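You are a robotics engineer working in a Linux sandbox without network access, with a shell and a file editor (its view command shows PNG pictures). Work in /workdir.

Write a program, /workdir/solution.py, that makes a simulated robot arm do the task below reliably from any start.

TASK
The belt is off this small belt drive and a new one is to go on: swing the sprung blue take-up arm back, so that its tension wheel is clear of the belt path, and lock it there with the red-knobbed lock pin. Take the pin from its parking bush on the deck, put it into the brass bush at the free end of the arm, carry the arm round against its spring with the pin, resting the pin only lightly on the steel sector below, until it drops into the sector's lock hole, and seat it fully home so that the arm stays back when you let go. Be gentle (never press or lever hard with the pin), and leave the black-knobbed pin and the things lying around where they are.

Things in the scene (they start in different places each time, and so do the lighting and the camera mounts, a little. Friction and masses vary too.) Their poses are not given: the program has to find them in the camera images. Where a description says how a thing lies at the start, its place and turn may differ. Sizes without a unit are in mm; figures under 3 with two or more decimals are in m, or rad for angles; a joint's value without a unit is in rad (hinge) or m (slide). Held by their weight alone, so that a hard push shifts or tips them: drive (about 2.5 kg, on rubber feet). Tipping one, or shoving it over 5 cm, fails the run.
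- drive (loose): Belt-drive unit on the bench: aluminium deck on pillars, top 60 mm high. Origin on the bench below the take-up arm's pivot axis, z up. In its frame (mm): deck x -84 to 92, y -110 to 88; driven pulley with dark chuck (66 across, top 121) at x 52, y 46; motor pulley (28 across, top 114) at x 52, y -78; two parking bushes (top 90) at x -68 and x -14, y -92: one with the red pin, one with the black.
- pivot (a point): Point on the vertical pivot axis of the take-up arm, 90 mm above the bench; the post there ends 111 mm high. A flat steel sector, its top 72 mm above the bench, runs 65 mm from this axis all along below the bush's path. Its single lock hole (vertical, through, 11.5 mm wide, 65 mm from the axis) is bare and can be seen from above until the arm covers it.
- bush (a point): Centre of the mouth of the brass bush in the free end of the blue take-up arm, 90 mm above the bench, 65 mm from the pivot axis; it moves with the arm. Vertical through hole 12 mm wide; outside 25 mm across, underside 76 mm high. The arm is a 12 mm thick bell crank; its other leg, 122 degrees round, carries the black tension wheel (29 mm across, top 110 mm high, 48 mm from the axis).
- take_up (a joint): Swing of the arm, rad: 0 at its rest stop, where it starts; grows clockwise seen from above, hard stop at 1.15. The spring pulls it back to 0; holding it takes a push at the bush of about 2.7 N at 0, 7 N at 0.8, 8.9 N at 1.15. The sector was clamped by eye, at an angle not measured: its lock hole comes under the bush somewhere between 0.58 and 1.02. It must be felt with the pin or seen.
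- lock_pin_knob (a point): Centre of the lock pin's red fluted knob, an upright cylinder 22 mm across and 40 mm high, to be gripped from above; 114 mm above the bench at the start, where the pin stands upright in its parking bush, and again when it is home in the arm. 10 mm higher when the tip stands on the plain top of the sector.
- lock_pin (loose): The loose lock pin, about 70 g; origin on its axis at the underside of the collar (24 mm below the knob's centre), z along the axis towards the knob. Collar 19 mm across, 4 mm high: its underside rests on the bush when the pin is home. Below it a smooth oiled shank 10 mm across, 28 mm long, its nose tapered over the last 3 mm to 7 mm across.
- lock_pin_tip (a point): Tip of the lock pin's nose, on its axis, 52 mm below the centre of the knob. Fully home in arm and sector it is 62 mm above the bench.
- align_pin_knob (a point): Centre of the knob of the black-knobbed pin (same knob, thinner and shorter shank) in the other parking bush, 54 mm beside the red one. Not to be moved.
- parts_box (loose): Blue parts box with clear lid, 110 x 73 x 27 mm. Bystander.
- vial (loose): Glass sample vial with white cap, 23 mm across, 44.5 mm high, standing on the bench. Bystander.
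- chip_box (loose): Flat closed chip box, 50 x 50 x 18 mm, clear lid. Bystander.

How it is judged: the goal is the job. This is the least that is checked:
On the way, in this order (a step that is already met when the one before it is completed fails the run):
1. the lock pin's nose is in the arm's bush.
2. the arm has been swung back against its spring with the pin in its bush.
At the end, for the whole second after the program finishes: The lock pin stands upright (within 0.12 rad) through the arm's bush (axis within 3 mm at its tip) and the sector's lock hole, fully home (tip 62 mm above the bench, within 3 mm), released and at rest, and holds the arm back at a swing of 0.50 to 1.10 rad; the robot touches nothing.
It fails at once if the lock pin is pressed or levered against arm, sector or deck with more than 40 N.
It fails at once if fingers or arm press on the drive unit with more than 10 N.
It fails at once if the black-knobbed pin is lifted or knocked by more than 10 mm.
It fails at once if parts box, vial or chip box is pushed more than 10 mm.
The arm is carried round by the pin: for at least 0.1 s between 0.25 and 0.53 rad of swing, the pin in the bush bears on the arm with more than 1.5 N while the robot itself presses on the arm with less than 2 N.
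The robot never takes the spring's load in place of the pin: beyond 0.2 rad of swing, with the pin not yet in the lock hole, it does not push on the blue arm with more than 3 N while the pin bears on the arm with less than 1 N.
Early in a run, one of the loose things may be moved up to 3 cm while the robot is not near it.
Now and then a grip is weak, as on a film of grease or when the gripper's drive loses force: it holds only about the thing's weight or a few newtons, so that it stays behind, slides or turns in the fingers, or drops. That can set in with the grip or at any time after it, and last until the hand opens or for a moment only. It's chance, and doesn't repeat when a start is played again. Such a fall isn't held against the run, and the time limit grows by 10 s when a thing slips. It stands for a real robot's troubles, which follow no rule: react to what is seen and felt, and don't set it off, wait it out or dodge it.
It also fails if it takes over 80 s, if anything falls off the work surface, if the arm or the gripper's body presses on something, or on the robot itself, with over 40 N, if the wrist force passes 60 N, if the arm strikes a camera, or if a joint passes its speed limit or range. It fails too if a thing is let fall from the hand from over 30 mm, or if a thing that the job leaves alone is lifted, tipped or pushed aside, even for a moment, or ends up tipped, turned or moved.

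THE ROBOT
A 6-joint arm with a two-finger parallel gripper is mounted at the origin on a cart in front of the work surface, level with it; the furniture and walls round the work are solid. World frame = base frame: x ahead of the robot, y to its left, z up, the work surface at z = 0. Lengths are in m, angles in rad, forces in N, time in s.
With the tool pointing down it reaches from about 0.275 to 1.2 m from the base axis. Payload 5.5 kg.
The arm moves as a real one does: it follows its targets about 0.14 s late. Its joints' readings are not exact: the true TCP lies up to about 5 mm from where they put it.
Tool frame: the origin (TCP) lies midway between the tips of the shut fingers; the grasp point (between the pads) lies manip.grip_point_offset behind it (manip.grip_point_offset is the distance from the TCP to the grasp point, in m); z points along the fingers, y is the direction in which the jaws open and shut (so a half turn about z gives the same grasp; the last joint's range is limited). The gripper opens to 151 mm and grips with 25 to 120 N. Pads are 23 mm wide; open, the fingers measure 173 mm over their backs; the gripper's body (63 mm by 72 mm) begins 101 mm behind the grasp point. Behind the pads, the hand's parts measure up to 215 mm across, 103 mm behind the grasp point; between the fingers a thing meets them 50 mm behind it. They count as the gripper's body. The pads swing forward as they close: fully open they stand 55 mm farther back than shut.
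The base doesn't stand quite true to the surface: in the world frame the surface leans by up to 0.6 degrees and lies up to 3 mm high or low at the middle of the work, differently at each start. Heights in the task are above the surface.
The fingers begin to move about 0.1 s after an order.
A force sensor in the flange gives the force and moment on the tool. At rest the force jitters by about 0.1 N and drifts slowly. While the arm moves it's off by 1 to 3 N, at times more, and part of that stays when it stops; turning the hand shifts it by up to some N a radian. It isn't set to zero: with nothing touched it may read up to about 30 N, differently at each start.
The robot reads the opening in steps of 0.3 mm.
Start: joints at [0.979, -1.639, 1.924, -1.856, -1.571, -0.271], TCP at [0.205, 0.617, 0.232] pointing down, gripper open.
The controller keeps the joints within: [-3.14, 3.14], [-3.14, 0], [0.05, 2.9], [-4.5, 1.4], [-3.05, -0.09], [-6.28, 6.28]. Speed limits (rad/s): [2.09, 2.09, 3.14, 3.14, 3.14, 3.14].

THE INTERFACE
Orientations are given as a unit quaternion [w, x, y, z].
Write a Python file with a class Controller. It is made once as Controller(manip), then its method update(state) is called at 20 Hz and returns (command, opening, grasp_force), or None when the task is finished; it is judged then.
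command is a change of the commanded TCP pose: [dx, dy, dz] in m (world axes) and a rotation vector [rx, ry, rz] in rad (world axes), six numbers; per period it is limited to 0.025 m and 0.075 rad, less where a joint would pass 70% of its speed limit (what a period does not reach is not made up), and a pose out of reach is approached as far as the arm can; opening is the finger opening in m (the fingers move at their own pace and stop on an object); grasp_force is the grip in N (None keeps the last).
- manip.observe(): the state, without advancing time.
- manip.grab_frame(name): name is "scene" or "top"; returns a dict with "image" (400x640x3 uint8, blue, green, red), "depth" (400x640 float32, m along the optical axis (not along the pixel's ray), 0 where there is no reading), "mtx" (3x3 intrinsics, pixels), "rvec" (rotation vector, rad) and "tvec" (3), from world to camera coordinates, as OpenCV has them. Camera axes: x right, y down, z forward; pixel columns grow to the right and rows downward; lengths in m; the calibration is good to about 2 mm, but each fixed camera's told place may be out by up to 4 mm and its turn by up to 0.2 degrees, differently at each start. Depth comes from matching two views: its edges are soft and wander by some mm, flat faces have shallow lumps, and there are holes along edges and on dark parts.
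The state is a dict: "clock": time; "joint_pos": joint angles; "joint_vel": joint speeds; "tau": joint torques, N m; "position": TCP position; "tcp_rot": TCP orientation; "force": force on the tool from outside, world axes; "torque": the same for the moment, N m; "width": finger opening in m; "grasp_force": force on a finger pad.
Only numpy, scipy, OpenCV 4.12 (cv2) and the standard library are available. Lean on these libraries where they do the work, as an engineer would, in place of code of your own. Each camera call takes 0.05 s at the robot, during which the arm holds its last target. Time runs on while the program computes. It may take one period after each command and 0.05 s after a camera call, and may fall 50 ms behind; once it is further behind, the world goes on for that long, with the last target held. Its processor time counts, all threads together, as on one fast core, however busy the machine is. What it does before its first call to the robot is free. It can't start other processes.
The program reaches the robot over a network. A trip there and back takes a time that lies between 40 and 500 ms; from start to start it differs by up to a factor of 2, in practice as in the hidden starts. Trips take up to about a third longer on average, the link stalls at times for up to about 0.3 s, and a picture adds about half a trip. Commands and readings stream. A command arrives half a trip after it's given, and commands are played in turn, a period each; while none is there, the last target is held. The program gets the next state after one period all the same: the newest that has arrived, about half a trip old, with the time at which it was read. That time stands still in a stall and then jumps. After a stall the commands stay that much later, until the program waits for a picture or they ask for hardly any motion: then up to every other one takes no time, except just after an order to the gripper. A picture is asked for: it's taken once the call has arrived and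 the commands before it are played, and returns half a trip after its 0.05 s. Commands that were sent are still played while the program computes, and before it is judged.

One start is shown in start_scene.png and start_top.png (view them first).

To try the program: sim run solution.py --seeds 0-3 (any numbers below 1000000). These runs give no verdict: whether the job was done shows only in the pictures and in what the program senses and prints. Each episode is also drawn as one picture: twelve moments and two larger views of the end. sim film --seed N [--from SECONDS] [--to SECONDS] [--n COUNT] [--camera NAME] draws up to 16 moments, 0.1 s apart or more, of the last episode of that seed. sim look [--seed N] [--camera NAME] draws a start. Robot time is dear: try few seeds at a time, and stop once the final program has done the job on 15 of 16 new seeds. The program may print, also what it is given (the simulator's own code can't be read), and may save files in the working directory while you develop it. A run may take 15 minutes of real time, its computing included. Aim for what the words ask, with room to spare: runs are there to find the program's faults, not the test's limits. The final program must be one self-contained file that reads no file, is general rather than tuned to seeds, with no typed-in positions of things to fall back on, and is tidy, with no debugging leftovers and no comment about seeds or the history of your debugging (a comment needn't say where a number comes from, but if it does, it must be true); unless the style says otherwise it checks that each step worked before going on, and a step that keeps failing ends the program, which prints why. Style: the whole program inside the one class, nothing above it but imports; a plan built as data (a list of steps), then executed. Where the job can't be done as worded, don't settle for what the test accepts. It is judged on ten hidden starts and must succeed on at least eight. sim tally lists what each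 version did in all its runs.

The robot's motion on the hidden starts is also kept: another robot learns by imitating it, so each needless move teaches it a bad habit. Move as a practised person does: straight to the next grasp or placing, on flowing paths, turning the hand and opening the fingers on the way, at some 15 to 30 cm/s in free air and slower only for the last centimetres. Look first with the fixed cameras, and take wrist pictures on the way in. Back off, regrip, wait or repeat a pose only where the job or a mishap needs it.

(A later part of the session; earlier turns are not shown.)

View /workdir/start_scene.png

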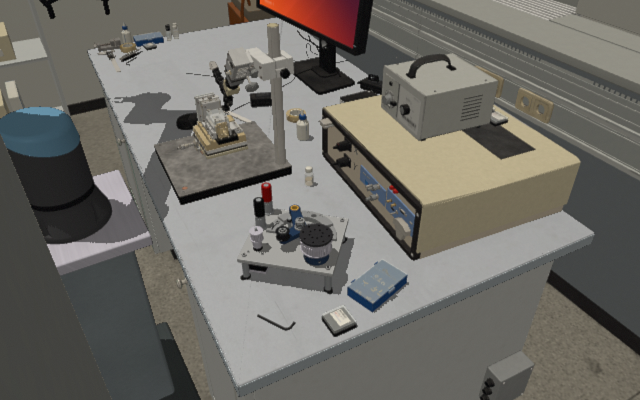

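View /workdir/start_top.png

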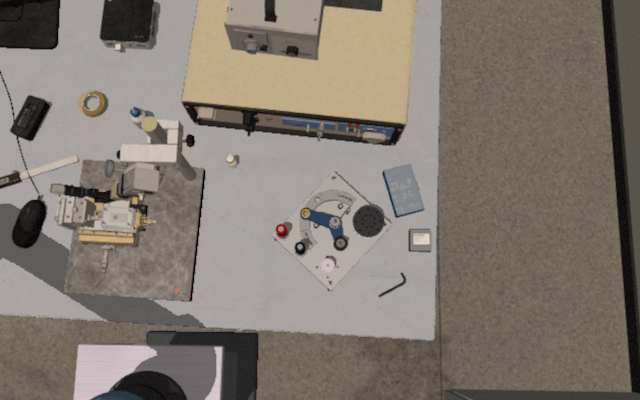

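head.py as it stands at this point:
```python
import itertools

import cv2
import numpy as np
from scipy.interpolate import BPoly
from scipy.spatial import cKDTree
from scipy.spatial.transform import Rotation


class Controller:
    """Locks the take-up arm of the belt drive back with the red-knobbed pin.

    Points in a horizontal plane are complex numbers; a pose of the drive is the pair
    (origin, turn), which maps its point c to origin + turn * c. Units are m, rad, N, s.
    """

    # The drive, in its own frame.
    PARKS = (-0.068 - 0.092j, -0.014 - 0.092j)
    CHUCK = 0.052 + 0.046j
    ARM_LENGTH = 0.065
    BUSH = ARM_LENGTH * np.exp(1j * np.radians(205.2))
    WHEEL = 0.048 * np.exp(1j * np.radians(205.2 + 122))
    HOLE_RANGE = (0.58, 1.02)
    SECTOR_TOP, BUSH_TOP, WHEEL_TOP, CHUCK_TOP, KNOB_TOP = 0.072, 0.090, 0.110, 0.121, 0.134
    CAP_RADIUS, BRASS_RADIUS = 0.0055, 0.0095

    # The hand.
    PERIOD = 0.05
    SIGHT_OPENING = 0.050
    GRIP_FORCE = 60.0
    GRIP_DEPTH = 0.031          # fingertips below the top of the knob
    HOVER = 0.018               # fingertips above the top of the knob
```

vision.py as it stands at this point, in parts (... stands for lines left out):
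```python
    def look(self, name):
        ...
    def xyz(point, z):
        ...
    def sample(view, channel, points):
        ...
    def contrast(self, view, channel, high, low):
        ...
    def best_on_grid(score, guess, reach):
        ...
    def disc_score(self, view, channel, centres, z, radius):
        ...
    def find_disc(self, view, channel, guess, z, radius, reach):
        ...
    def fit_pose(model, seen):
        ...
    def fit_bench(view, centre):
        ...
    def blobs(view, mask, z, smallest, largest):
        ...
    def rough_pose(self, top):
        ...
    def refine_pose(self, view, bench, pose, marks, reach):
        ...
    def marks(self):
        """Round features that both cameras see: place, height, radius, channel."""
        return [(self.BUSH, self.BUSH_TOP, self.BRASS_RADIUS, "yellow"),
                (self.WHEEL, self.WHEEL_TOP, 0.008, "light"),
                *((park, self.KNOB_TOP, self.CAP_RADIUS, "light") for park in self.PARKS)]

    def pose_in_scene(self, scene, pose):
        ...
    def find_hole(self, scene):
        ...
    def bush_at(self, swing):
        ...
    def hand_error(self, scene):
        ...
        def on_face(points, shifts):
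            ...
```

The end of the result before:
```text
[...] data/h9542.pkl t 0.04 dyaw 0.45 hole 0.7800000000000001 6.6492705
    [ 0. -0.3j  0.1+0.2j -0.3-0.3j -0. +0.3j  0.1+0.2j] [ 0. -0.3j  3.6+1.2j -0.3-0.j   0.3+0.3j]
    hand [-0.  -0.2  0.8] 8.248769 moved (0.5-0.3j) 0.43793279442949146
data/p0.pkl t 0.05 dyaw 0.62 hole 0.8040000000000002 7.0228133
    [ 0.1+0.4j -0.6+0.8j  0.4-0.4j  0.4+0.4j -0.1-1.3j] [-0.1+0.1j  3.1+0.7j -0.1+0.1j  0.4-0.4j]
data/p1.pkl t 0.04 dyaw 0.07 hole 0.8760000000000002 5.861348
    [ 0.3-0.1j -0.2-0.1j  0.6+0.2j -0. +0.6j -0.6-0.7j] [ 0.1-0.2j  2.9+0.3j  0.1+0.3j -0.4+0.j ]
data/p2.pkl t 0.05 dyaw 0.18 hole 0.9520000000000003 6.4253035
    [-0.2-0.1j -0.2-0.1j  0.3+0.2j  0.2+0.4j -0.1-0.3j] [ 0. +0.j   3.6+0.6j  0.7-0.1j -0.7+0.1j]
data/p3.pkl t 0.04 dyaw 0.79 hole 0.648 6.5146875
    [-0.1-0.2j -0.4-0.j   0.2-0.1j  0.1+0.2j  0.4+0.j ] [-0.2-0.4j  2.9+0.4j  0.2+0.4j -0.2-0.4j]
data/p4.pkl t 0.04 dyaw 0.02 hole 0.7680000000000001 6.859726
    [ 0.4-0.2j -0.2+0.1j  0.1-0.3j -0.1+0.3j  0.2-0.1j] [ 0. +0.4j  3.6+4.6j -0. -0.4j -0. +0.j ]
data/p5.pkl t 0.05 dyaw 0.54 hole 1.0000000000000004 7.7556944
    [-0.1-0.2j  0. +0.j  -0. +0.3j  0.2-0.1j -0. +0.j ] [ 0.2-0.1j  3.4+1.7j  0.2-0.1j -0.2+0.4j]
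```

```bash
cd /workdir; sed -i 's/WHEEL_TOP, CHUCK_TOP, KNOB_TOP = 0.072, 0.090, 0.110/WHEEL_HUB, CHUCK_TOP, KNOB_TOP = 0.072, 0.090, 0.108/' head.py; sed -i 's/self.WHEEL_TOP/self.WHEEL_HUB/' vision.py
cat > exp.py <<'E'
    def __init__(s,m): s.manip=m;s.g=None;s.op=.05;s.log=[];s.tag=''
    def update(s,st):
        s.state=st
        if s.g is None: s.cmd=st['position'].copy();s.g=s.run()
        s.log.append((s.tag,st,s.cmd.copy()))
        d=next(s.g,None)
        if d is None:
            import pickle;n='data/e%d.pkl'%abs(s.log[0][1]['force'][0]*1000);print(n);pickle.dump(s.log,open(n,'wb'));return None
        s.cmd+=d[:3];return d,s.op,60
    def move(s,pts,v,rv=np.zeros(3)):
        c=BPoly(np.array([s.cmd,*pts])[:,None,:],[0,1])(np.linspace(0,1,200));L=np.r_[0,np.cumsum(np.linalg.norm(np.diff(c,axis=0),axis=1))]
        n=int(max(L[-1]/v*1.5,.5)/.05);u=(1-np.cos(np.linspace(0,np.pi,n+1)))/2
        for a,b in zip(u,u[1:]): yield np.r_[np.array([np.interp(b*L[-1],L,c[:,k]) for k in range(3)])-s.cmd,rv*(b-a)]
    def wait(s,n):
        for _ in range(n): yield np.zeros(6)
    def push(s,d,lim,n):
        f0=s.state['force'].copy();p=s.cmd.copy()
        for _ in range(n):
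            if np.linalg.norm(s.state['force']-f0)>lim: break
            yield np.r_[d,0,0,0]
        yield from s.wait(12)
        return p
    def run(s):
        top=s.look('top');sc=s.look('scene');pose,s.park=s.rough_pose(top);b=s.fit_bench(top,pose[0]);s.scene_bench=s.fit_bench(sc,pose[0])
        o,w=pose=s.refine_pose(top,b,pose,s.marks()+[(s.CHUCK,s.CHUCK_TOP,.033,'dark')],.006);k=o+w*s.park
        K=s.xyz(k,b(k)+.134)
        s.attitude=R=Rotation.from_euler('xz',[np.pi,np.angle(k-complex(*sc['eye'][:2]))]);q=s.state['tcp_rot'];rv=(R*Rotation.from_quat([*q[1:],q[0]]).inv()).as_rotvec()
        yield from s.move([[.29,.2,.36],[.26,-.15,.36],[k.real-.03,k.imag,.3],K+[0,0,.018]],.3,rv)
        yield from s.wait(5);sc=s.look('scene');yield from s.wait(1)
        sp=s.pose_in_scene(sc,pose);e=s.hand_error(sc);k2=sp[0]+sp[1]*s.park;z=s.scene_bench(k2)+.134
        k2,_=s.find_disc(sc,'not_red',k2,z,.0055,.003);K2=s.xyz(k2,z);ray=K2-sc['eye'];ray/=np.linalg.norm(ray);K2=K2-e;al=(K-K2)@ray;K2=K2+ray*al*.6
        print((K2-K)@R.as_matrix()*1e3,al)
        G=K2-[0,0,.031];s.tag='down';s.op=.04
        yield from s.move([K2+[0,0,.01],K2,G],.1);yield from s.wait(6);s.tag='close';s.op=0.
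        yield from s.wait(20);A=R.as_matrix()
        for nm,d in (('+y',A[:,1]),('-y',-A[:,1]),('+x',A[:,0]),('-x',-A[:,0])):
            s.tag=nm;p=yield from s.push(d*.0001,4,40);s.tag='back';yield from s.move([p],.05);yield from s.wait(6)
        s.tag='lift';yield from s.move([G+[0,0,.038]],.08);yield from s.wait(6)
        B=G+s.xyz(w*(s.BUSH-s.park),0);s.tag='carry'
        yield from s.move([B+[0,0,.04],B+[0,0,.031]],.1);yield from s.wait(8)
        s.tag='enter';yield from s.push([0,0,-.0005],3,37)
        s.tag='touch';yield from s.push([0,0,-.0001],6,60)
        s.tag='off';yield from s.move([s.cmd+[0,0,.002]],.05);yield from s.wait(6);z=s.cmd[2];s.tag='swing'
        for a in np.linspace(0,.55,50): yield np.r_[s.xyz(complex(*G[:2])+w*(s.bush_at(a)-s.park),z)-s.cmd,0,0,0]
        yield from s.wait(10);s.tag='touch2';yield from s.push([0,0,-.0001],8,40)
E
cat head.py vision.py exp.py > probe3.py; sim run probe3.py --seeds 0-2
cat > show.py <<'E'
import pickle,sys,numpy as np
from scipy.spatial.transform import Rotation as Rot
np.set_printoptions(precision=2,suppress=True,linewidth=220,floatmode='fixed',sign=' ')
log=pickle.load(open(sys.argv[1],'rb'));k=int(sys.argv[2]);i0=[i for i,l in enumerate(log) if l[0]=='close'][0];_,s0,c0=log[i0];q=s0['tcp_rot'];R=Rot.from_quat([*q[1:],q[0]]).as_matrix()*[1,1,-1]
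for t,s,c in log[i0::k]:
    if t!='back':print(t,'%.2f'%s['clock'],(c-c0)@R*1e3,(s['position']-c0)@R*1e3,(s['force']-s0['force'])@R,(s['torque']-s0['torque'])@R,'%.1f %.0f'%(s['width']*1e3,s['grasp_force']))
E
python3 show.py $(ls data/e*|head -1) 3
```

```text
seed 0: ran (30.88 s)
  peaks (forces smoothed over 0.04 s; joint_speed as a share of its limit): {'wrist_N': 17.06, 'joint_speed': 0.56}
  printed:
    [-2.08746482 -2.67941034 -4.39857566] 0.010365693446079648
    data/e9295.pkl
seed 1: stopped at 23.78 s: the force at the wrist passed 60 N (23.78 s)
  peaks (forces smoothed over 0.04 s; joint_speed as a share of its limit): {'wrist_N': 60.09, 'joint_speed': 0.57}
  printed:
    [-2.84575001  5.2273964  -2.56320398] 0.009406393057521844
seed 2: ran (30.14 s)
  peaks (forces smoothed over 0.04 s; joint_speed as a share of its limit): {'wrist_N': 17.3, 'joint_speed': 0.57}
  printed:
    [-0.7052902  -2.21298145  0.69454434] 0.0005454935744981325
    data/e692.pkl
seed 0 drawn, picture: /workdir/pics/film_15_0.png
seed 1 drawn, picture: /workdir/pics/film_15_1.png
seed 2 drawn, picture: /workdir/pics/film_15_2.png
3 run
close 6.79 [ 0.00  0.00  0.00] [ 0.03 -0.06  0.16] [ 0.00  0.00  0.00] [ 0.00  0.00  0.00] 40.0 0
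close 6.94 [ 0.00  0.00  0.00] [ 0.01 -0.01  0.02] [-0.06 -0.11  0.24] [-0.00 -0.01 -0.00] 40.0 0
close 7.09 [ 0.00  0.00  0.00] [-0.04  0.06  0.08] [ 2.19 -6.49 18.11] [ 2.52  0.93 -0.00] 19.7 42
close 7.24 [ 0.00  0.00  0.00] [-0.18  0.35  0.46] [ 0.70 -2.15  7.81] [ 0.76  0.38  0.01] 18.9 60
close 7.39 [ 0.00  0.00  0.00] [-0.18  0.35  0.46] [ 0.75 -2.36  7.84] [ 0.76  0.39 -0.01] 18.9 60
close 7.53 [ 0.00  0.00  0.00] [-0.18  0.35  0.46] [ 0.89 -2.12  7.92] [ 0.76  0.39 -0.00] 18.9 60
close 7.69 [ 0.00  0.00  0.00] [-0.18  0.35  0.46] [ 0.74 -2.40  7.94] [ 0.76  0.38 -0.01] 18.9 60
+y 7.83 [ 0.00  0.20  0.00] [-0.18  0.35  0.46] [ 0.76 -2.13  7.73] [ 0.75  0.38  0.00] 18.9 60
+y 7.97 [ 0.00  0.50  0.00] [-0.16  0.38  0.45] [ 0.88 -3.00  8.61] [ 1.07  0.44 -0.00] 18.9 60
+y 8.13 [ 0.00  0.80  0.00] [-0.18  0.61  0.45] [ 0.71 -3.29  8.70] [ 1.15  0.35  0.01] 18.9 60
+y 8.28 [ 0.00  1.10  0.00] [-0.22  0.89  0.45] [ 0.38 -3.34  8.49] [ 1.19  0.20  0.00] 18.9 60
+y 8.43 [ 0.00  1.40  0.00] [-0.24  1.17  0.46] [ 0.12 -3.12  8.50] [ 1.18  0.11 -0.00] 18.9 60
+y 8.59 [ 0.00  1.70  0.00] [-0.25  1.51  0.46] [-0.09 -3.16  8.03] [ 1.18  0.08 -0.00] 18.9 60
+y 8.74 [ 0.00  2.00  0.00] [-0.26  1.81  0.46] [-0.09 -3.22  8.00] [ 1.19  0.05 -0.00] 18.9 60
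+y 8.89 [ 0.00  2.30  0.00] [-0.27  2.02  0.45] [ 0.10 -5.59 10.47] [ 2.13  0.14 -0.01] 18.6 60
+y 9.03 [ 0.00  2.30  0.00] [-0.27  2.16  0.43] [ 0.29 -8.43 12.71] [ 3.28  0.25  0.01] 18.6 60
+y 9.18 [ 0.00  2.30  0.00] [-0.28  2.23  0.42] [ 0.44 -9.54 14.14] [ 3.84  0.29 -0.00] 18.6 60
+y 9.34 [ 0.00  2.30  0.00] [-0.28  2.24  0.42] [ 0.46 -9.79 14.37] [ 3.91  0.29  0.00] 18.6 60
+y 9.48 [ 0.00  2.30  0.00] [-0.28  2.24  0.42] [ 0.47 -9.96 14.36] [ 3.92  0.30 -0.01] 18.6 60
-y 10.39 [-0.00 -0.20 -0.00] [-0.23  0.57  0.49] [-0.28  1.54  3.87] [-0.70 -0.03 -0.00] 18.6 60
-y 10.53 [-0.00 -0.50 -0.00] [-0.23  0.48  0.49] [-0.51  1.43  3.83] [-0.66 -0.03 -0.02] 18.6 60
-y 10.68 [-0.00 -0.80 -0.00] [-0.23  0.23  0.49] [-0.35  1.43  3.74] [-0.66 -0.02 -0.00] 18.6 60
-y 10.84 [-0.00 -1.10 -0.00] [-0.23 -0.09  0.49] [-0.56  1.57  3.85] [-0.65 -0.01 -0.00] 18.6 60
-y 10.98 [-0.00 -1.40 -0.00] [-0.23 -0.35  0.49] [-0.44  2.38  3.17] [-0.94 -0.03 -0.01] 18.6 60
-y 11.14 [-0.00 -1.70 -0.00] [-0.22 -0.54  0.52] [-0.64  4.86  0.97] [-1.98 -0.09 -0.00] 18.6 60
-y 11.28 [-0.00 -1.70 -0.00] [-0.21 -0.68  0.54] [-0.58  6.62 -0.33] [-2.83 -0.13 -0.01] 18.6 60
-y 11.43 [-0.00 -1.70 -0.00] [-0.20 -0.77  0.56] [-0.50  7.76 -1.42] [-3.33 -0.14 -0.00] 18.6 60
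-y 11.58 [-0.00 -1.70 -0.00] [-0.20 -0.78  0.56] [-0.81  8.32 -1.80] [-3.39 -0.14 -0.00] 18.6 60
-y 11.74 [-0.00 -1.70 -0.00] [-0.20 -0.78  0.56] [-0.87  7.92 -1.58] [-3.40 -0.14  0.00] 18.6 60
+x 12.64 [ 0.20 -0.00 -0.00] [-0.25  0.27  0.46] [-0.20 -3.47  8.77] [ 1.38  0.16 -0.01] 18.6 62
+x 12.79 [ 0.50 -0.00 -0.00] [-0.21  0.27  0.46] [-0.64 -3.44  8.33] [ 1.37 -0.07 -0.00] 18.6 62
+x 12.93 [ 0.80 -0.00 -0.00] [-0.07  0.32  0.48] [-2.24 -2.00  6.34] [ 0.74 -0.62 -0.00] 18.6 62
+x 13.09 [ 0.90 -0.00 -0.00] [ 0.21  0.41  0.50] [-2.14 -0.66  5.07] [ 0.18 -0.74 -0.00] 18.6 61
+x 13.24 [ 0.90 -0.00 -0.00] [ 0.45  0.44  0.50] [-2.33 -0.59  4.81] [ 0.07 -0.70  0.00] 18.6 61
+x 13.39 [ 0.90 -0.00 -0.00] [ 0.50  0.44  0.50] [-2.22 -0.38  5.05] [ 0.05 -0.73 -0.00] 18.6 61
+x 13.54 [ 0.90 -0.00 -0.00] [ 0.51  0.44  0.50] [-2.43 -0.57  5.02] [ 0.06 -0.74 -0.00] 18.6 61
-x 14.44 [-0.10  0.00  0.00] [-0.04  0.46  0.48] [ 2.44 -0.62  7.36] [ 0.21  1.09 -0.00] 18.6 61
-x 14.59 [-0.40  0.00  0.00] [-0.06  0.46  0.48] [ 2.24 -0.56  7.04] [ 0.16  0.97 -0.01] 18.6 61
-x 14.74 [-0.70  0.00  0.00] [-0.28  0.47  0.48] [ 2.20 -0.39  6.94] [ 0.08  0.94 -0.01] 18.6 61
-x 14.88 [-1.00  0.00  0.00] [-0.56  0.47  0.48] [ 2.06 -0.43  6.46] [ 0.04  0.91  0.01] 18.6 61
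-x 15.04 [-1.30  0.00  0.00] [-0.87  0.48  0.48] [ 2.04 -0.39  6.74] [ 0.01  0.91 -0.01] 18.6 61
-x 15.19 [-1.60  0.00  0.00] [-1.17  0.48  0.48] [ 2.56 -0.58  6.80] [ 0.04  1.11 -0.01] 18.6 61
-x 15.34 [-1.90  0.00  0.00] [-1.35  0.48  0.48] [ 4.17 -0.72  8.07] [ 0.16  1.71 -0.01] 18.6 61
-x 15.49 [-2.20  0.00  0.00] [-1.53  0.49  0.48] [ 5.82 -1.04  9.53] [ 0.27  2.36 -0.02] 18.6 62
-x 15.63 [-2.20  0.00  0.00] [-1.70  0.49  0.47] [ 7.43 -1.46 10.32] [ 0.39  2.99 -0.02] 18.6 62
-x 15.78 [-2.20  0.00  0.00] [-1.81  0.50  0.48] [ 8.28 -1.42 10.95] [ 0.45  3.36 -0.02] 18.6 62
-x 15.93 [-2.20  0.00  0.00] [-1.82  0.50  0.48] [ 8.41 -1.56 11.04] [ 0.46  3.41 -0.03] 18.6 62
-x 16.09 [-2.20  0.00  0.00] [-1.82  0.50  0.48] [ 8.39 -1.51 10.97] [ 0.46  3.40 -0.02] 18.6 62
lift 16.97 [ 0.00 -0.00  1.88] [-0.39  0.45  0.50] [-2.22 -0.10  4.58] [-0.05 -0.70 -0.01] 18.6 61
lift 17.14 [ 0.00 -0.00 10.76] [-0.31  0.40  0.57] [-0.98  0.30  1.78] [-0.24 -0.28 -0.00] 18.6 61
lift 17.27 [ 0.00 -0.00 23.23] [ 0.08 -0.15  2.69] [-0.11  0.18 -1.59] [-0.13 -0.00 -0.00] 18.6 61
lift 17.44 [ 0.00 -0.01 33.85] [ 0.06 -0.12 12.48] [-0.33 -0.40 -2.36] [ 0.01 -0.00  0.00] 18.6 61
lift 17.59 [ 0.00 -0.01 38.00] [  0.00   0.00  24.36] [ 0.13  0.57 -0.76] [ 0.01  0.01 -0.01] 18.6 61
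lift 17.74 [ 0.00 -0.01 38.00] [-0.05  0.10 33.89] [-0.81 -0.07 -0.94] [ 0.01 -0.00  0.01] 18.6 61
lift 17.89 [ 0.00 -0.01 38.00] [-0.03  0.08 37.46] [-0.26 -0.39 -1.11] [ 0.01  0.00 -0.01] 18.6 61
carry 18.04 [-0.99  3.51 38.11] [ 0.01 -0.02 37.90] [-0.60 -0.33 -1.23] [ 0.00  0.00  0.01] 18.6 61
carry 18.19 [-3.76 13.30 38.31] [-0.25  1.01 37.91] [-0.06 -0.35 -0.91] [ 0.08  0.02 -0.01] 18.6 61
carry 18.34 [-7.70 27.24 38.32] [-1.93  6.93 38.15] [ 0.04 -0.30 -1.04] [ 0.09  0.03 -0.00] 18.6 61
carry 18.48 [-11.95  42.26  37.69] [-4.90 17.37 38.34] [ 0.55 -0.71 -1.14] [ 0.04  0.02 -0.00] 18.6 61
carry 18.64 [-15.55  54.99  35.93] [-9.16 32.33 38.16] [ 0.25 -0.57 -0.37] [-0.00  0.00 -0.01] 18.6 61
carry 18.77 [-17.54  62.01  32.54] [-12.76  45.04  37.31] [ 1.03 -0.35 -0.62] [-0.04 -0.00  0.00] 18.6 61
carry 18.93 [-17.68  62.52  31.01] [-16.11  56.84  34.96] [-0.13 -0.07 -0.35] [-0.10 -0.03 -0.00] 18.6 61
carry 18.97 [-17.68  62.52  31.01] [-16.58  58.50  34.24] [ 0.18 -0.17 -0.88] [-0.13 -0.04 -0.00] 18.6 61
carry 19.24 [-17.68  62.52  31.01] [-17.62  62.34  31.03] [-0.27 -0.61 -0.34] [-0.01  0.00 -0.00] 18.6 61
enter 19.38 [-17.68  62.52  30.01] [-17.65  62.45  30.96] [ 0.02 -0.59 -0.65] [ 0.00 -0.01 -0.00] 18.6 61
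enter 19.53 [-17.68  62.52  28.51] [-17.67  62.50  30.64] [-0.07 -0.47 -0.57] [-0.01 -0.01 -0.00] 18.6 61
enter 19.69 [-17.68  62.52  27.01] [-17.66  62.49  29.35] [-0.49 -0.57 -0.57] [-0.00  0.01 -0.00] 18.6 61
enter 19.84 [-17.68  62.52  25.51] [-17.66  62.48  27.87] [-0.46 -0.34 -0.31] [-0.00  0.01  0.00] 18.6 61
enter 19.99 [-17.68  62.52  24.01] [-17.66  62.48  26.38] [-0.26 -0.26 -0.62] [ 0.00  0.00  0.00] 18.6 61
enter 20.14 [-17.68  62.52  22.51] [-17.66  62.51  24.90] [ 0.02  0.06 -0.29] [-0.13  0.04 -0.00] 18.6 61
enter 20.29 [-17.68  62.52  21.01] [-17.65  62.53  23.41] [-0.39  0.03 -0.31] [-0.16  0.08 -0.00] 18.6 61
enter 20.44 [-17.68  62.52  19.51] [-17.65  62.54  21.92] [-0.01  0.13  0.01] [-0.19  0.10 -0.00] 18.6 61
enter 20.59 [-17.68  62.52  18.01] [-17.65  62.54  20.42] [-0.08  0.25 -0.22] [-0.19  0.11  0.00] 18.6 61
enter 20.74 [-17.68  62.52  16.51] [-17.65  62.55  18.92] [ 0.00  0.08  0.01] [-0.21  0.11  0.00] 18.6 61
enter 20.88 [-17.68  62.52  15.01] [-17.65  62.55  17.51] [-0.10  0.15 -0.08] [-0.22  0.14 -0.00] 18.6 61
enter 21.04 [-17.68  62.52  13.51] [-17.64  62.55  15.93] [ 0.63  0.01  0.05] [-0.22  0.14 -0.00] 18.6 61
enter 21.18 [-17.68  62.52  12.51] [-17.64  62.56  14.51] [ 0.11 -0.11  0.01] [-0.24  0.17 -0.02] 18.6 61
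enter 21.34 [-17.68  62.52  12.51] [-17.63  62.55  13.01] [ 0.20  0.35 -0.25] [-0.29  0.17 -0.01] 18.6 61
enter 21.48 [-17.68  62.52  12.51] [-17.63  62.55  12.57] [ 0.17  0.27 -0.09] [-0.26  0.17 -0.01] 18.6 61
enter 21.63 [-17.68  62.52  12.51] [-17.64  62.56  12.52] [ 0.16  0.34 -0.15] [-0.24  0.17 -0.00] 18.6 61
touch 21.77 [-17.68  62.52  12.41] [-17.64  62.56  12.51] [ 0.23  0.28 -0.11] [-0.24  0.18  0.00] 18.6 61
touch 21.94 [-17.68  62.52  12.11] [-17.64  62.56  12.50] [ 0.10  0.35 -0.03] [-0.22  0.17 -0.01] 18.6 61
touch 22.09 [-17.68  62.52  11.81] [-17.64  62.56  12.28] [-0.05  0.67 -0.16] [-0.24  0.17 -0.01] 18.6 61
touch 22.23 [-17.68  62.52  11.51] [-17.64  62.56  12.01] [ 0.17  0.43 -0.05] [-0.25  0.17  0.00] 18.6 61
touch 22.39 [-17.68  62.52  11.21] [-17.64  62.56  11.70] [ 0.17  0.58  0.08] [-0.25  0.17 -0.01] 18.6 61
touch 22.54 [-17.68  62.52  10.91] [-17.64  62.56  11.40] [-0.27  0.45 -0.09] [-0.26  0.19 -0.00] 18.6 61
touch 22.68 [-17.68  62.52  10.61] [-17.64  62.56  11.12] [ 0.06  0.21  0.02] [-0.25  0.19 -0.01] 18.6 61
touch 22.82 [-17.68  62.52  10.31] [-17.64  62.56  10.85] [ 0.20  0.39  0.61] [-0.19  0.20 -0.01] 18.6 61
touch 22.98 [-17.68  62.52  10.01] [-17.71  62.64  10.71] [ 0.48 -1.44  4.93] [ 0.57  0.37 -0.01] 18.6 61
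touch 23.14 [-17.68  62.52   9.91] [-17.78  62.74  10.57] [ 0.78 -3.12  8.85] [ 1.25  0.55 -0.01] 18.6 62
touch 23.29 [-17.68  62.52   9.91] [-17.84  62.82  10.49] [ 1.13 -4.08 11.43] [ 1.69  0.67 -0.01] 18.6 62
touch 23.43 [-17.68  62.52   9.91] [-17.86  62.87  10.48] [ 1.03 -3.62 10.85] [ 1.49  0.64 -0.01] 18.6 62
touch 23.58 [-17.68  62.52   9.91] [-17.86  62.88  10.48] [ 0.89 -3.64 11.09] [ 1.52  0.63 -0.01] 18.6 62
off 23.73 [-17.68  62.52  10.10] [-17.86  62.88  10.48] [ 1.18 -3.70 11.08] [ 1.51  0.64 -0.00] 18.6 62
off 23.89 [-17.68  62.52  10.91] [-17.86  62.87  10.51] [ 0.92 -3.42 10.35] [ 1.38  0.63 -0.01] 18.6 62
off 24.03 [-17.68  62.52  11.72] [-17.77  62.77  10.72] [ 0.53 -1.18  3.91] [ 0.33  0.35 -0.01] 18.6 61
off 24.19 [-17.68  62.52  11.91] [-17.63  62.56  11.21] [ 0.10  0.85 -0.56] [-0.39  0.18 -0.01] 18.6 60
off 24.34 [-17.68  62.52  11.91] [-17.63  62.56  11.76] [-0.05  0.61 -0.71] [-0.37  0.18 -0.00] 18.6 60
swing 24.49 [-17.68  62.52  11.91] [-17.63  62.56  11.87] [ 0.06  0.86 -0.74] [-0.39  0.18 -0.00] 18.6 60
swing 24.64 [-17.06  64.62  11.91] [-17.63  62.56  11.89] [-0.02  0.71 -0.76] [-0.40  0.17 -0.01] 18.6 60
swing 24.78 [-16.50  66.74  11.91] [-17.40  63.28  11.86] [-0.33 -0.41 -0.57] [ 0.01 -0.00 -0.01] 18.6 60
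swing 24.94 [-16.02  68.87  11.91] [-16.86  65.17  11.81] [-0.51 -3.46  0.12] [ 1.29 -0.17 -0.01] 18.6 61
swing 25.06 [-15.61  71.02  11.91] [-16.44  66.62  11.71] [-0.99 -3.81 -0.10] [ 1.32 -0.25 -0.00] 18.6 61
swing 25.24 [-15.28  73.19  11.91] [-15.87  69.08  11.66] [-0.69 -3.50 -0.25] [ 1.39 -0.18 -0.01] 18.6 61
swing 25.39 [-15.01  75.36  11.91] [-15.60  70.42  11.64] [-0.72 -4.29 -0.24] [ 1.48 -0.16  0.00] 18.6 61
swing 25.54 [-14.82  77.54  11.91] [-15.27  72.37  11.62] [-0.92 -4.56  0.21] [ 1.56 -0.12 -0.01] 18.6 61
swing 25.68 [-14.71  79.72  11.91] [-14.99  74.38  11.60] [-0.50 -4.57 -0.04] [ 1.65 -0.03 -0.00] 18.6 61
swing 25.84 [-14.66  81.91  11.91] [-14.75  76.64  11.57] [-0.16 -4.77 -0.14] [ 1.73  0.02 -0.01] 18.6 61
swing 25.99 [-14.69  84.10  11.92] [-14.60  78.80  11.55] [-0.21 -4.64 -0.19] [ 1.82  0.08 -0.00] 18.6 61
swing 26.14 [-14.80  86.29  11.92] [-14.53  80.96  11.53] [-0.16 -5.27 -0.08] [ 1.89  0.14 -0.01] 18.6 61
swing 26.27 [-14.97  88.47  11.92] [-14.52  82.88  11.51] [-0.04 -5.60 -0.18] [ 1.97  0.22 -0.02] 18.6 61
swing 26.37 [-15.22  90.64  11.92] [-14.55  84.20  11.50] [ 0.19 -5.56 -0.45] [ 2.01  0.26 -0.01] 18.6 61
swing 26.59 [-15.55  92.81  11.92] [-14.73  87.41  11.47] [ 0.27 -5.44  0.00] [ 2.07  0.37 -0.02] 18.6 61
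swing 26.73 [-15.95  94.96  11.92] [-14.86  88.92  11.45] [ 0.47 -5.78  0.08] [ 2.16  0.45 -0.03] 18.6 61
swing 26.89 [-16.41  97.10  11.92] [-15.13  91.03  11.44] [ 0.80 -5.76  0.25] [ 2.21  0.52 -0.02] 18.6 61
swing 27.03 [-16.59  97.81  11.92] [-15.44  93.03  11.42] [ 1.10 -6.27  0.06] [ 2.28  0.62 -0.01] 18.6 61
swing 27.19 [-16.59  97.81  11.92] [-15.87  95.27  11.40] [ 1.36 -5.92 -0.24] [ 2.35  0.70 -0.02] 18.6 61
swing 27.34 [-16.59  97.81  11.92] [-16.20  96.74  11.39] [ 1.44 -6.30  0.08] [ 2.34  0.76 -0.02] 18.6 61
touch2 27.49 [-16.59  97.81  11.82] [-16.24  97.00  11.38] [ 1.60 -6.11  0.18] [ 2.34  0.82 -0.01] 18.6 61
touch2 27.63 [-16.59  97.81  11.52] [-16.25  97.04  11.36] [ 1.38 -6.33  0.36] [ 2.34  0.83 -0.01] 18.6 61
touch2 27.78 [-16.59  97.81  11.22] [-16.22  97.11  11.24] [ 2.25 -5.87  1.26] [ 2.20  1.11 -0.02] 18.6 61
touch2 27.94 [-16.59  97.81  10.92] [-16.22  97.20  11.05] [ 2.86 -6.73  3.84] [ 2.53  1.33 -0.02] 18.6 61
touch2 28.08 [-16.59  97.81  10.62] [-16.28  97.30  10.94] [ 3.36 -7.66  7.10] [ 2.99  1.48 -0.01] 18.6 62
touch2 28.23 [-16.59  97.81  10.52] [-16.33  97.40  10.83] [ 3.63 -8.47 10.46] [ 3.51  1.63 -0.01] 18.6 62
touch2 28.36 [-16.59  97.81  10.52] [-16.38  97.48  10.74] [ 3.78 -9.80 12.82] [ 3.96  1.72 -0.01] 18.6 62
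touch2 28.54 [-16.59  97.81  10.52] [-16.41  97.55  10.73] [ 3.89 -9.35 12.94] [ 3.85  1.73 -0.01] 18.6 62
touch2 28.69 [-16.59  97.81  10.52] [-16.41  97.55  10.73] [ 3.82 -9.44 12.93] [ 3.88  1.74 -0.01] 18.6 62
```

```bash
cd /workdir; sim film --seed 1 --from 16 --to 23.8 --n 12 --camera scene; python3 show.py data/e9295.pkl 4 | cut -c1-120
```

View /workdir/pics/film_15_1.png

```text
picture: /workdir/pics/part_0_1.png
close 7.00 [ 0.00  0.00  0.00] [ 0.03 -0.06  0.12] [ 0.00  0.00  0.00] [ 0.00  0.00  0.00] 40.0 0
close 7.20 [ 0.00  0.00  0.00] [ 0.00 -0.00  0.01] [-0.07  0.11 -0.19] [-0.00  0.01 -0.01] 32.3 0
close 7.38 [ 0.00  0.00  0.00] [-0.16  0.39  0.48] [ 0.20 -0.90  6.81] [ 0.55  0.31  0.00] 18.6 60
close 7.60 [ 0.00  0.00  0.00] [-0.16  0.39  0.48] [ 0.26 -1.08  6.82] [ 0.54  0.31  0.01] 18.6 60
close 7.80 [ 0.00  0.00  0.00] [-0.16  0.39  0.48] [ 0.45 -0.97  6.74] [ 0.54  0.30  0.01] 18.6 60
+y 8.00 [ 0.00  0.10  0.00] [-0.16  0.38  0.48] [ 0.44 -1.10  6.80] [ 0.55  0.30 -0.00] 18.6 60
+y 8.19 [ 0.00  0.50  0.00] [-0.13  0.43  0.47] [ 0.65 -2.16  8.05] [ 1.00  0.39 -0.00] 18.6 60
+y 8.39 [ 0.00  0.90  0.00] [-0.17  0.75  0.47] [-0.02 -2.33  7.95] [ 1.03  0.25  0.01] 18.6 60
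+y 8.58 [ 0.00  1.30  0.00] [-0.21  1.13  0.48] [ 0.13 -2.46  7.71] [ 1.05  0.11  0.01] 18.6 60
+y 8.80 [ 0.00  1.70  0.00] [-0.23  1.57  0.48] [-0.16 -2.32  7.67] [ 1.03  0.06  0.01] 18.6 60
+y 8.99 [ 0.00  2.10  0.00] [-0.23  1.95  0.48] [-0.29 -2.51  7.85] [ 1.04  0.05  0.00] 18.6 60
+y 9.20 [ 0.00  2.50  0.00] [-0.23  2.27  0.47] [-0.17 -4.81  9.86] [ 2.01  0.13  0.01] 18.6 60
+y 9.40 [ 0.00  2.50  0.00] [-0.24  2.44  0.45] [ 0.21 -8.03 13.11] [ 3.42  0.26  0.02] 18.6 60
+y 9.59 [ 0.00  2.50  0.00] [-0.23  2.47  0.45] [ 0.25 -8.62 13.44] [ 3.61  0.26  0.01] 18.6 60
+y 9.80 [ 0.00  2.50  0.00] [-0.23  2.47  0.45] [ 0.32 -8.68 13.36] [ 3.61  0.26  0.02] 18.6 60
-y 10.80 [-0.00 -0.40 -0.00] [-0.21  0.52  0.51] [-0.25  1.79  3.87] [-0.64  0.00 -0.01] 18.6 60
-y 10.99 [-0.00 -0.80 -0.00] [-0.21  0.21  0.51] [-0.09  1.71  3.72] [-0.63 -0.00  0.00] 18.6 60
-y 11.20 [-0.00 -1.20 -0.00] [-0.21 -0.15  0.52] [-0.34  3.21  2.40] [-1.21 -0.06 -0.00] 18.6 60
-y 11.40 [-0.00 -1.50 -0.00] [-0.21 -0.36  0.55] [-0.71  5.99  0.00] [-2.43 -0.12 -0.00] 18.6 60
-y 11.59 [-0.00 -1.50 -0.00] [-0.20 -0.52  0.58] [-0.56  7.94 -1.60] [-3.27 -0.16 -0.02] 18.6 60
-y 11.80 [-0.00 -1.50 -0.00] [-0.20 -0.54  0.58] [-0.48  8.33 -1.91] [-3.36 -0.16 -0.01] 18.6 60
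+x 12.80 [ 0.10 -0.00 -0.00] [-0.21  0.30  0.49] [ 0.49 -2.64  8.16] [ 1.20  0.20  0.01] 18.6 62
+x 12.99 [ 0.50 -0.00 -0.00] [-0.16  0.31  0.49] [-0.38 -2.45  7.98] [ 1.19 -0.08  0.01] 18.6 62
+x 13.19 [ 0.90 -0.00 -0.00] [ 0.07  0.39  0.51] [-1.71 -0.51  5.37] [ 0.35 -0.69  0.01] 18.6 61
+x 13.40 [ 1.00 -0.00 -0.00] [ 0.47  0.46  0.52] [-2.07  0.03  4.71] [ 0.04 -0.68  0.01] 18.6 61
+x 13.59 [ 1.00 -0.00 -0.00] [ 0.61  0.47  0.52] [-2.15 -0.01  4.60] [ 0.02 -0.74  0.01] 18.6 61
+x 13.78 [ 1.00 -0.00 -0.00] [ 0.62  0.47  0.52] [-2.00 -0.07  4.71] [ 0.02 -0.72  0.00] 18.6 61
-x 14.80 [-0.30  0.00  0.00] [-0.03  0.48  0.50] [ 1.87 -0.08  6.43] [ 0.10  0.97 -0.01] 18.6 61
-x 14.99 [-0.70  0.00  0.00] [-0.27  0.49  0.50] [ 1.94  0.27  6.26] [ 0.02  0.86 -0.01] 18.6 61
-x 15.18 [-1.10  0.00  0.00] [-0.64  0.49  0.50] [ 1.89 -0.04  6.34] [ 0.03  0.87 -0.00] 18.6 61
-x 15.38 [-1.50  0.00  0.00] [-1.04  0.49  0.50] [ 1.61  0.20  6.12] [-0.00  0.85 -0.02] 18.6 61
-x 15.60 [-1.90  0.00  0.00] [-1.34  0.50  0.50] [ 3.56  0.30  7.32] [ 0.04  1.71 -0.01] 18.6 61
-x 15.80 [-2.30  0.00  0.00] [-1.59  0.53  0.50] [ 5.86  0.25  7.88] [-0.00  2.44 -0.01] 18.6 61
-x 16.00 [-2.30  0.00  0.00] [-1.80  0.55  0.50] [ 7.72  0.23  8.95] [ 0.05  3.19 -0.03] 18.6 61
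-x 16.19 [-2.30  0.00  0.00] [-1.84  0.55  0.51] [ 8.18  0.26  8.99] [ 0.05  3.31 -0.03] 18.6 61
-x 16.39 [-2.30  0.00  0.00] [-1.84  0.55  0.50] [ 8.03  0.08  9.11] [ 0.05  3.32 -0.03] 18.6 61
lift 17.39 [ 0.00 -0.00  7.15] [-0.32  0.44  0.56] [-1.25  1.25  2.40] [-0.25 -0.33 -0.00] 18.6 61
lift 17.60 [ 0.00 -0.00 23.23] [ 0.08 -0.06  5.84] [ 0.11  1.33 -3.29] [-0.57  0.05 -0.01] 18.6 61
lift 17.80 [ 0.00 -0.01 36.12] [ 0.03 -0.01 20.41] [-0.07  0.71 -1.18] [-0.12  0.02  0.00] 18.6 61
lift 17.98 [ 0.00 -0.01 38.00] [-0.03  0.08 33.09] [-0.16 -0.44 -0.96] [-0.01 -0.00  0.00] 18.6 61
lift 18.20 [ 0.00 -0.01 38.00] [-0.00  0.02 37.72] [-0.33  0.27 -1.80] [-0.02 -0.00  0.00] 18.6 61
carry 18.38 [-0.32  5.36 38.13] [ 0.03 -0.03 37.91] [-0.22  0.13 -1.64] [-0.00 -0.01 -0.01] 18.6 61
carry 18.59 [-1.19 20.04 38.35] [-0.12  2.51 38.00] [-0.16 -0.60 -1.07] [ 0.06 -0.01  0.00] 18.6 61
carry 18.80 [-2.39 40.09 38.21] [-0.67 11.77 38.19] [ 0.32 -0.92 -0.97] [ 0.08  0.00  0.01] 18.6 61
carry 18.98 [-3.59 60.10 37.13] [-1.64 27.47 38.34] [-0.34 -0.22 -1.55] [ 0.04  0.00  0.01] 18.6 61
carry 19.20 [-4.45 74.49 34.43] [-2.97 49.41 37.80] [-0.45 -0.35 -0.44] [-0.02  0.01  0.00] 18.6 61
carry 19.40 [-4.67 78.25 31.01] [-4.03 67.10 35.99] [-0.63  0.29 -1.74] [-0.07 -0.01  0.00] 18.6 61
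carry 19.60 [-4.67 78.25 31.01] [-4.59 76.65 32.48] [ 0.21  0.52 -1.36] [-0.09  0.00 -0.01] 18.6 61
carry 19.79 [-4.67 78.25 31.01] [-4.63 78.05 31.01] [-0.15 -0.23 -0.83] [ 0.00 -0.01  0.01] 18.6 61
enter 20.00 [-4.67 78.25 29.01] [-4.65 78.20 30.80] [-0.04 -0.06 -0.58] [ 0.01 -0.00 -0.00] 18.6 61
enter 20.20 [-4.67 78.25 27.01] [-4.65 78.20 29.17] [-0.23  0.23 -0.63] [-0.00  0.00 -0.01] 18.6 61
enter 20.39 [-4.67 78.25 25.01] [-4.65 78.19 27.27] [-0.30  0.31 -0.57] [ 0.00 -0.01  0.01] 18.6 61
enter 20.60 [-4.67 78.25 23.01] [-4.64 78.29 25.27] [ 0.33  1.50 -0.54] [-0.39  0.19 -0.00] 18.6 61
enter 20.80 [-4.67 78.25 21.01] [-4.63 78.37 23.38] [ 0.27  1.48 -0.23] [-0.52  0.24 -0.01] 18.6 61
enter 20.98 [-4.68 78.25 19.01] [-4.63 78.39 21.66] [ 0.37  1.74 -0.50] [-0.58  0.27 -0.01] 18.6 61
enter 21.20 [-4.68 78.25 17.01] [-4.63 78.41 19.43] [ 0.49  1.64  0.08] [-0.62  0.29 -0.01] 18.6 61
enter 21.38 [-4.68 78.25 15.01] [-4.62 78.42 17.60] [ 0.60  1.51 -0.16] [-0.65  0.30 -0.01] 18.6 61
enter 21.59 [-4.68 78.25 13.01] [-4.62 78.42 15.52] [ 0.60  1.85 -0.52] [-0.66  0.33 -0.01] 18.6 61
enter 21.80 [-4.68 78.25 12.51] [-4.62 78.43 13.45] [ 0.90  1.95 -0.24] [-0.69  0.35 -0.02] 18.6 61
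enter 22.00 [-4.68 78.25 12.51] [-4.61 78.43 12.65] [ 0.68  1.68  0.09] [-0.69  0.35 -0.00] 18.6 61
enter 22.15 [-4.68 78.25 12.51] [-4.62 78.43 12.61] [ 0.70  1.53 -0.14] [-0.67  0.35 -0.01] 18.6 61
touch 22.39 [-4.68 78.25 12.21] [-4.62 78.43 12.60] [ 0.55  1.80 -0.07] [-0.66  0.35 -0.01] 18.6 61
touch 22.58 [-4.68 78.25 11.81] [-4.62 78.43 12.45] [ 0.69  1.76 -0.14] [-0.65  0.35 -0.00] 18.6 61
touch 22.80 [-4.68 78.25 11.41] [-4.62 78.43 11.96] [ 0.80  1.84 -0.31] [-0.68  0.35 -0.01] 18.6 61
touch 22.99 [-4.68 78.25 11.01] [-4.62 78.43 11.57] [ 0.76  1.74 -0.16] [-0.67  0.36 -0.01] 18.6 61
touch 23.20 [-4.68 78.25 10.61] [-4.61 78.43 11.15] [ 0.57  1.60 -0.13] [-0.67  0.35 -0.01] 18.6 61
touch 23.38 [-4.68 78.25 10.21] [-4.64 78.47 10.86] [ 0.80  0.89  2.27] [-0.24  0.45 -0.01] 18.6 61
touch 23.59 [-4.68 78.25  9.91] [-4.71 78.57 10.69] [ 1.31 -0.94  7.26] [ 0.67  0.64 -0.00] 18.6 62
touch 23.80 [-4.68 78.25  9.91] [-4.77 78.66 10.57] [ 1.39 -2.44 10.28] [ 1.24  0.76  0.00] 18.6 62
touch 23.99 [-4.68 78.25  9.91] [-4.77 78.67 10.56] [ 1.40 -2.62 10.39] [ 1.29  0.77  0.00] 18.6 62
off 24.06 [-4.68 78.25  9.96] [-4.77 78.67 10.56] [ 1.34 -2.59 10.29] [ 1.30  0.77  0.00] 18.6 62
off 24.39 [-4.68 78.25 10.91] [-4.77 78.67 10.56] [ 1.46 -2.58 10.33] [ 1.31  0.78 -0.00] 18.6 62
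off 24.60 [-4.68 78.25 11.86] [-4.71 78.58 10.75] [ 1.14 -0.30  4.49] [ 0.26  0.56  0.00] 18.6 62
off 24.80 [-4.68 78.25 11.91] [-4.59 78.40 11.39] [ 0.84  1.91 -1.59] [-0.89  0.32 -0.01] 18.6 60
swing 25.00 [-4.68 78.25 11.91] [-4.60 78.40 11.90] [ 0.47  2.01 -1.76] [-0.88  0.32 -0.01] 18.6 60
swing 25.18 [-5.40 81.08 11.91] [-4.61 78.50 11.92] [ 0.47  0.98 -1.28] [-0.43  0.36 -0.01] 18.6 60
swing 25.39 [-6.25 83.87 11.91] [-5.15 80.46 11.77] [ 1.50 -2.57 -0.27] [ 1.15  0.73  0.00] 18.6 61
swing 25.60 [-7.23 86.62 11.91] [-5.88 83.08 11.59] [ 1.44 -2.58 -0.58] [ 1.22  0.78 -0.02] 18.6 61
swing 25.78 [-8.32 89.33 11.91] [-6.71 85.56 11.55] [ 2.36 -3.18 -0.37] [ 1.27  0.93 -0.01] 18.6 61
swing 25.99 [-9.54 91.98 11.92] [-7.71 88.20 11.52] [ 2.18 -3.07 -0.49] [ 1.27  1.07 -0.01] 18.6 61
swing 26.18 [-10.88  94.57  11.92] [-8.24 89.44 11.50] [ 2.51 -3.33 -0.77] [ 1.34  1.14 -0.01] 18.6 61
swing 26.40 [-12.33  97.11  11.92] [-9.47 92.08 11.48] [ 2.54 -3.20 -0.77] [ 1.38  1.24 -0.01] 18.6 61
swing 26.60 [-13.89  99.57  11.92] [-10.78  94.64  11.47] [ 3.03 -3.59 -0.69] [ 1.38  1.42 -0.01] 18.6 61
swing 26.79 [-15.56 101.96  11.92] [-12.15  97.04  11.45] [ 3.53 -3.54 -0.99] [ 1.37  1.59 -0.01] 18.6 61
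swing 26.92 [-17.34 104.28  11.92] [-13.10  98.58  11.44] [ 4.07 -3.34 -0.93] [ 1.35  1.71 -0.01] 18.6 61
swing 27.18 [-19.22 106.51  11.92] [-15.24 101.74  11.43] [ 4.50 -2.92 -0.70] [ 1.26  1.96 -0.02] 18.6 61
swing 27.40 [-21.19 108.65  11.92] [-16.74 103.74  11.42] [ 5.12 -2.83 -0.75] [ 1.26  2.14 -0.02] 18.6 61
swing 27.60 [-21.70 109.18  11.92] [-18.54 105.94  11.41] [ 5.56 -3.07 -0.62] [ 1.21  2.32 -0.03] 18.6 61
swing 27.78 [-21.70 109.18  11.92] [-20.28 107.89  11.42] [ 5.85 -2.84 -0.75] [ 1.09  2.45 -0.02] 18.6 61
touch2 27.99 [-21.70 109.18  11.82] [-20.93 108.60  11.41] [ 5.87 -2.80 -0.96] [ 1.08  2.51 -0.02] 18.6 61
touch2 28.19 [-21.70 109.18  11.42] [-20.98 108.67  11.37] [ 5.69 -2.97  0.17] [ 1.10  2.50 -0.03] 18.6 61
touch2 28.39 [-21.70 109.18  11.02] [-21.02 108.81  11.15] [ 5.98 -2.49  1.01] [ 0.97  2.55 -0.02] 18.6 61
touch2 28.42 [-21.70 109.18  10.62] [-21.02 108.82  11.11] [ 6.01 -2.68  1.22] [ 0.95  2.55 -0.02] 18.6 61
touch2 28.79 [-21.70 109.18  10.22] [-21.09 108.94  10.91] [ 6.37 -3.57  4.84] [ 1.55  2.69 -0.02] 18.6 61
touch2 29.00 [-21.70 109.18  10.02] [-21.19 109.13  10.65] [ 6.69 -5.43 11.83] [ 2.50  2.87 -0.02] 18.6 62
touch2 29.18 [-21.70 109.18  10.02] [-21.27 109.27  10.56] [ 6.51 -6.59 13.69] [ 2.81  2.92 -0.01] 18.6 63
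touch2 29.40 [-21.70 109.18  10.02] [-21.28 109.29  10.56] [ 6.67 -6.40 13.97] [ 2.87  2.95 -0.01] 18.6 63
```

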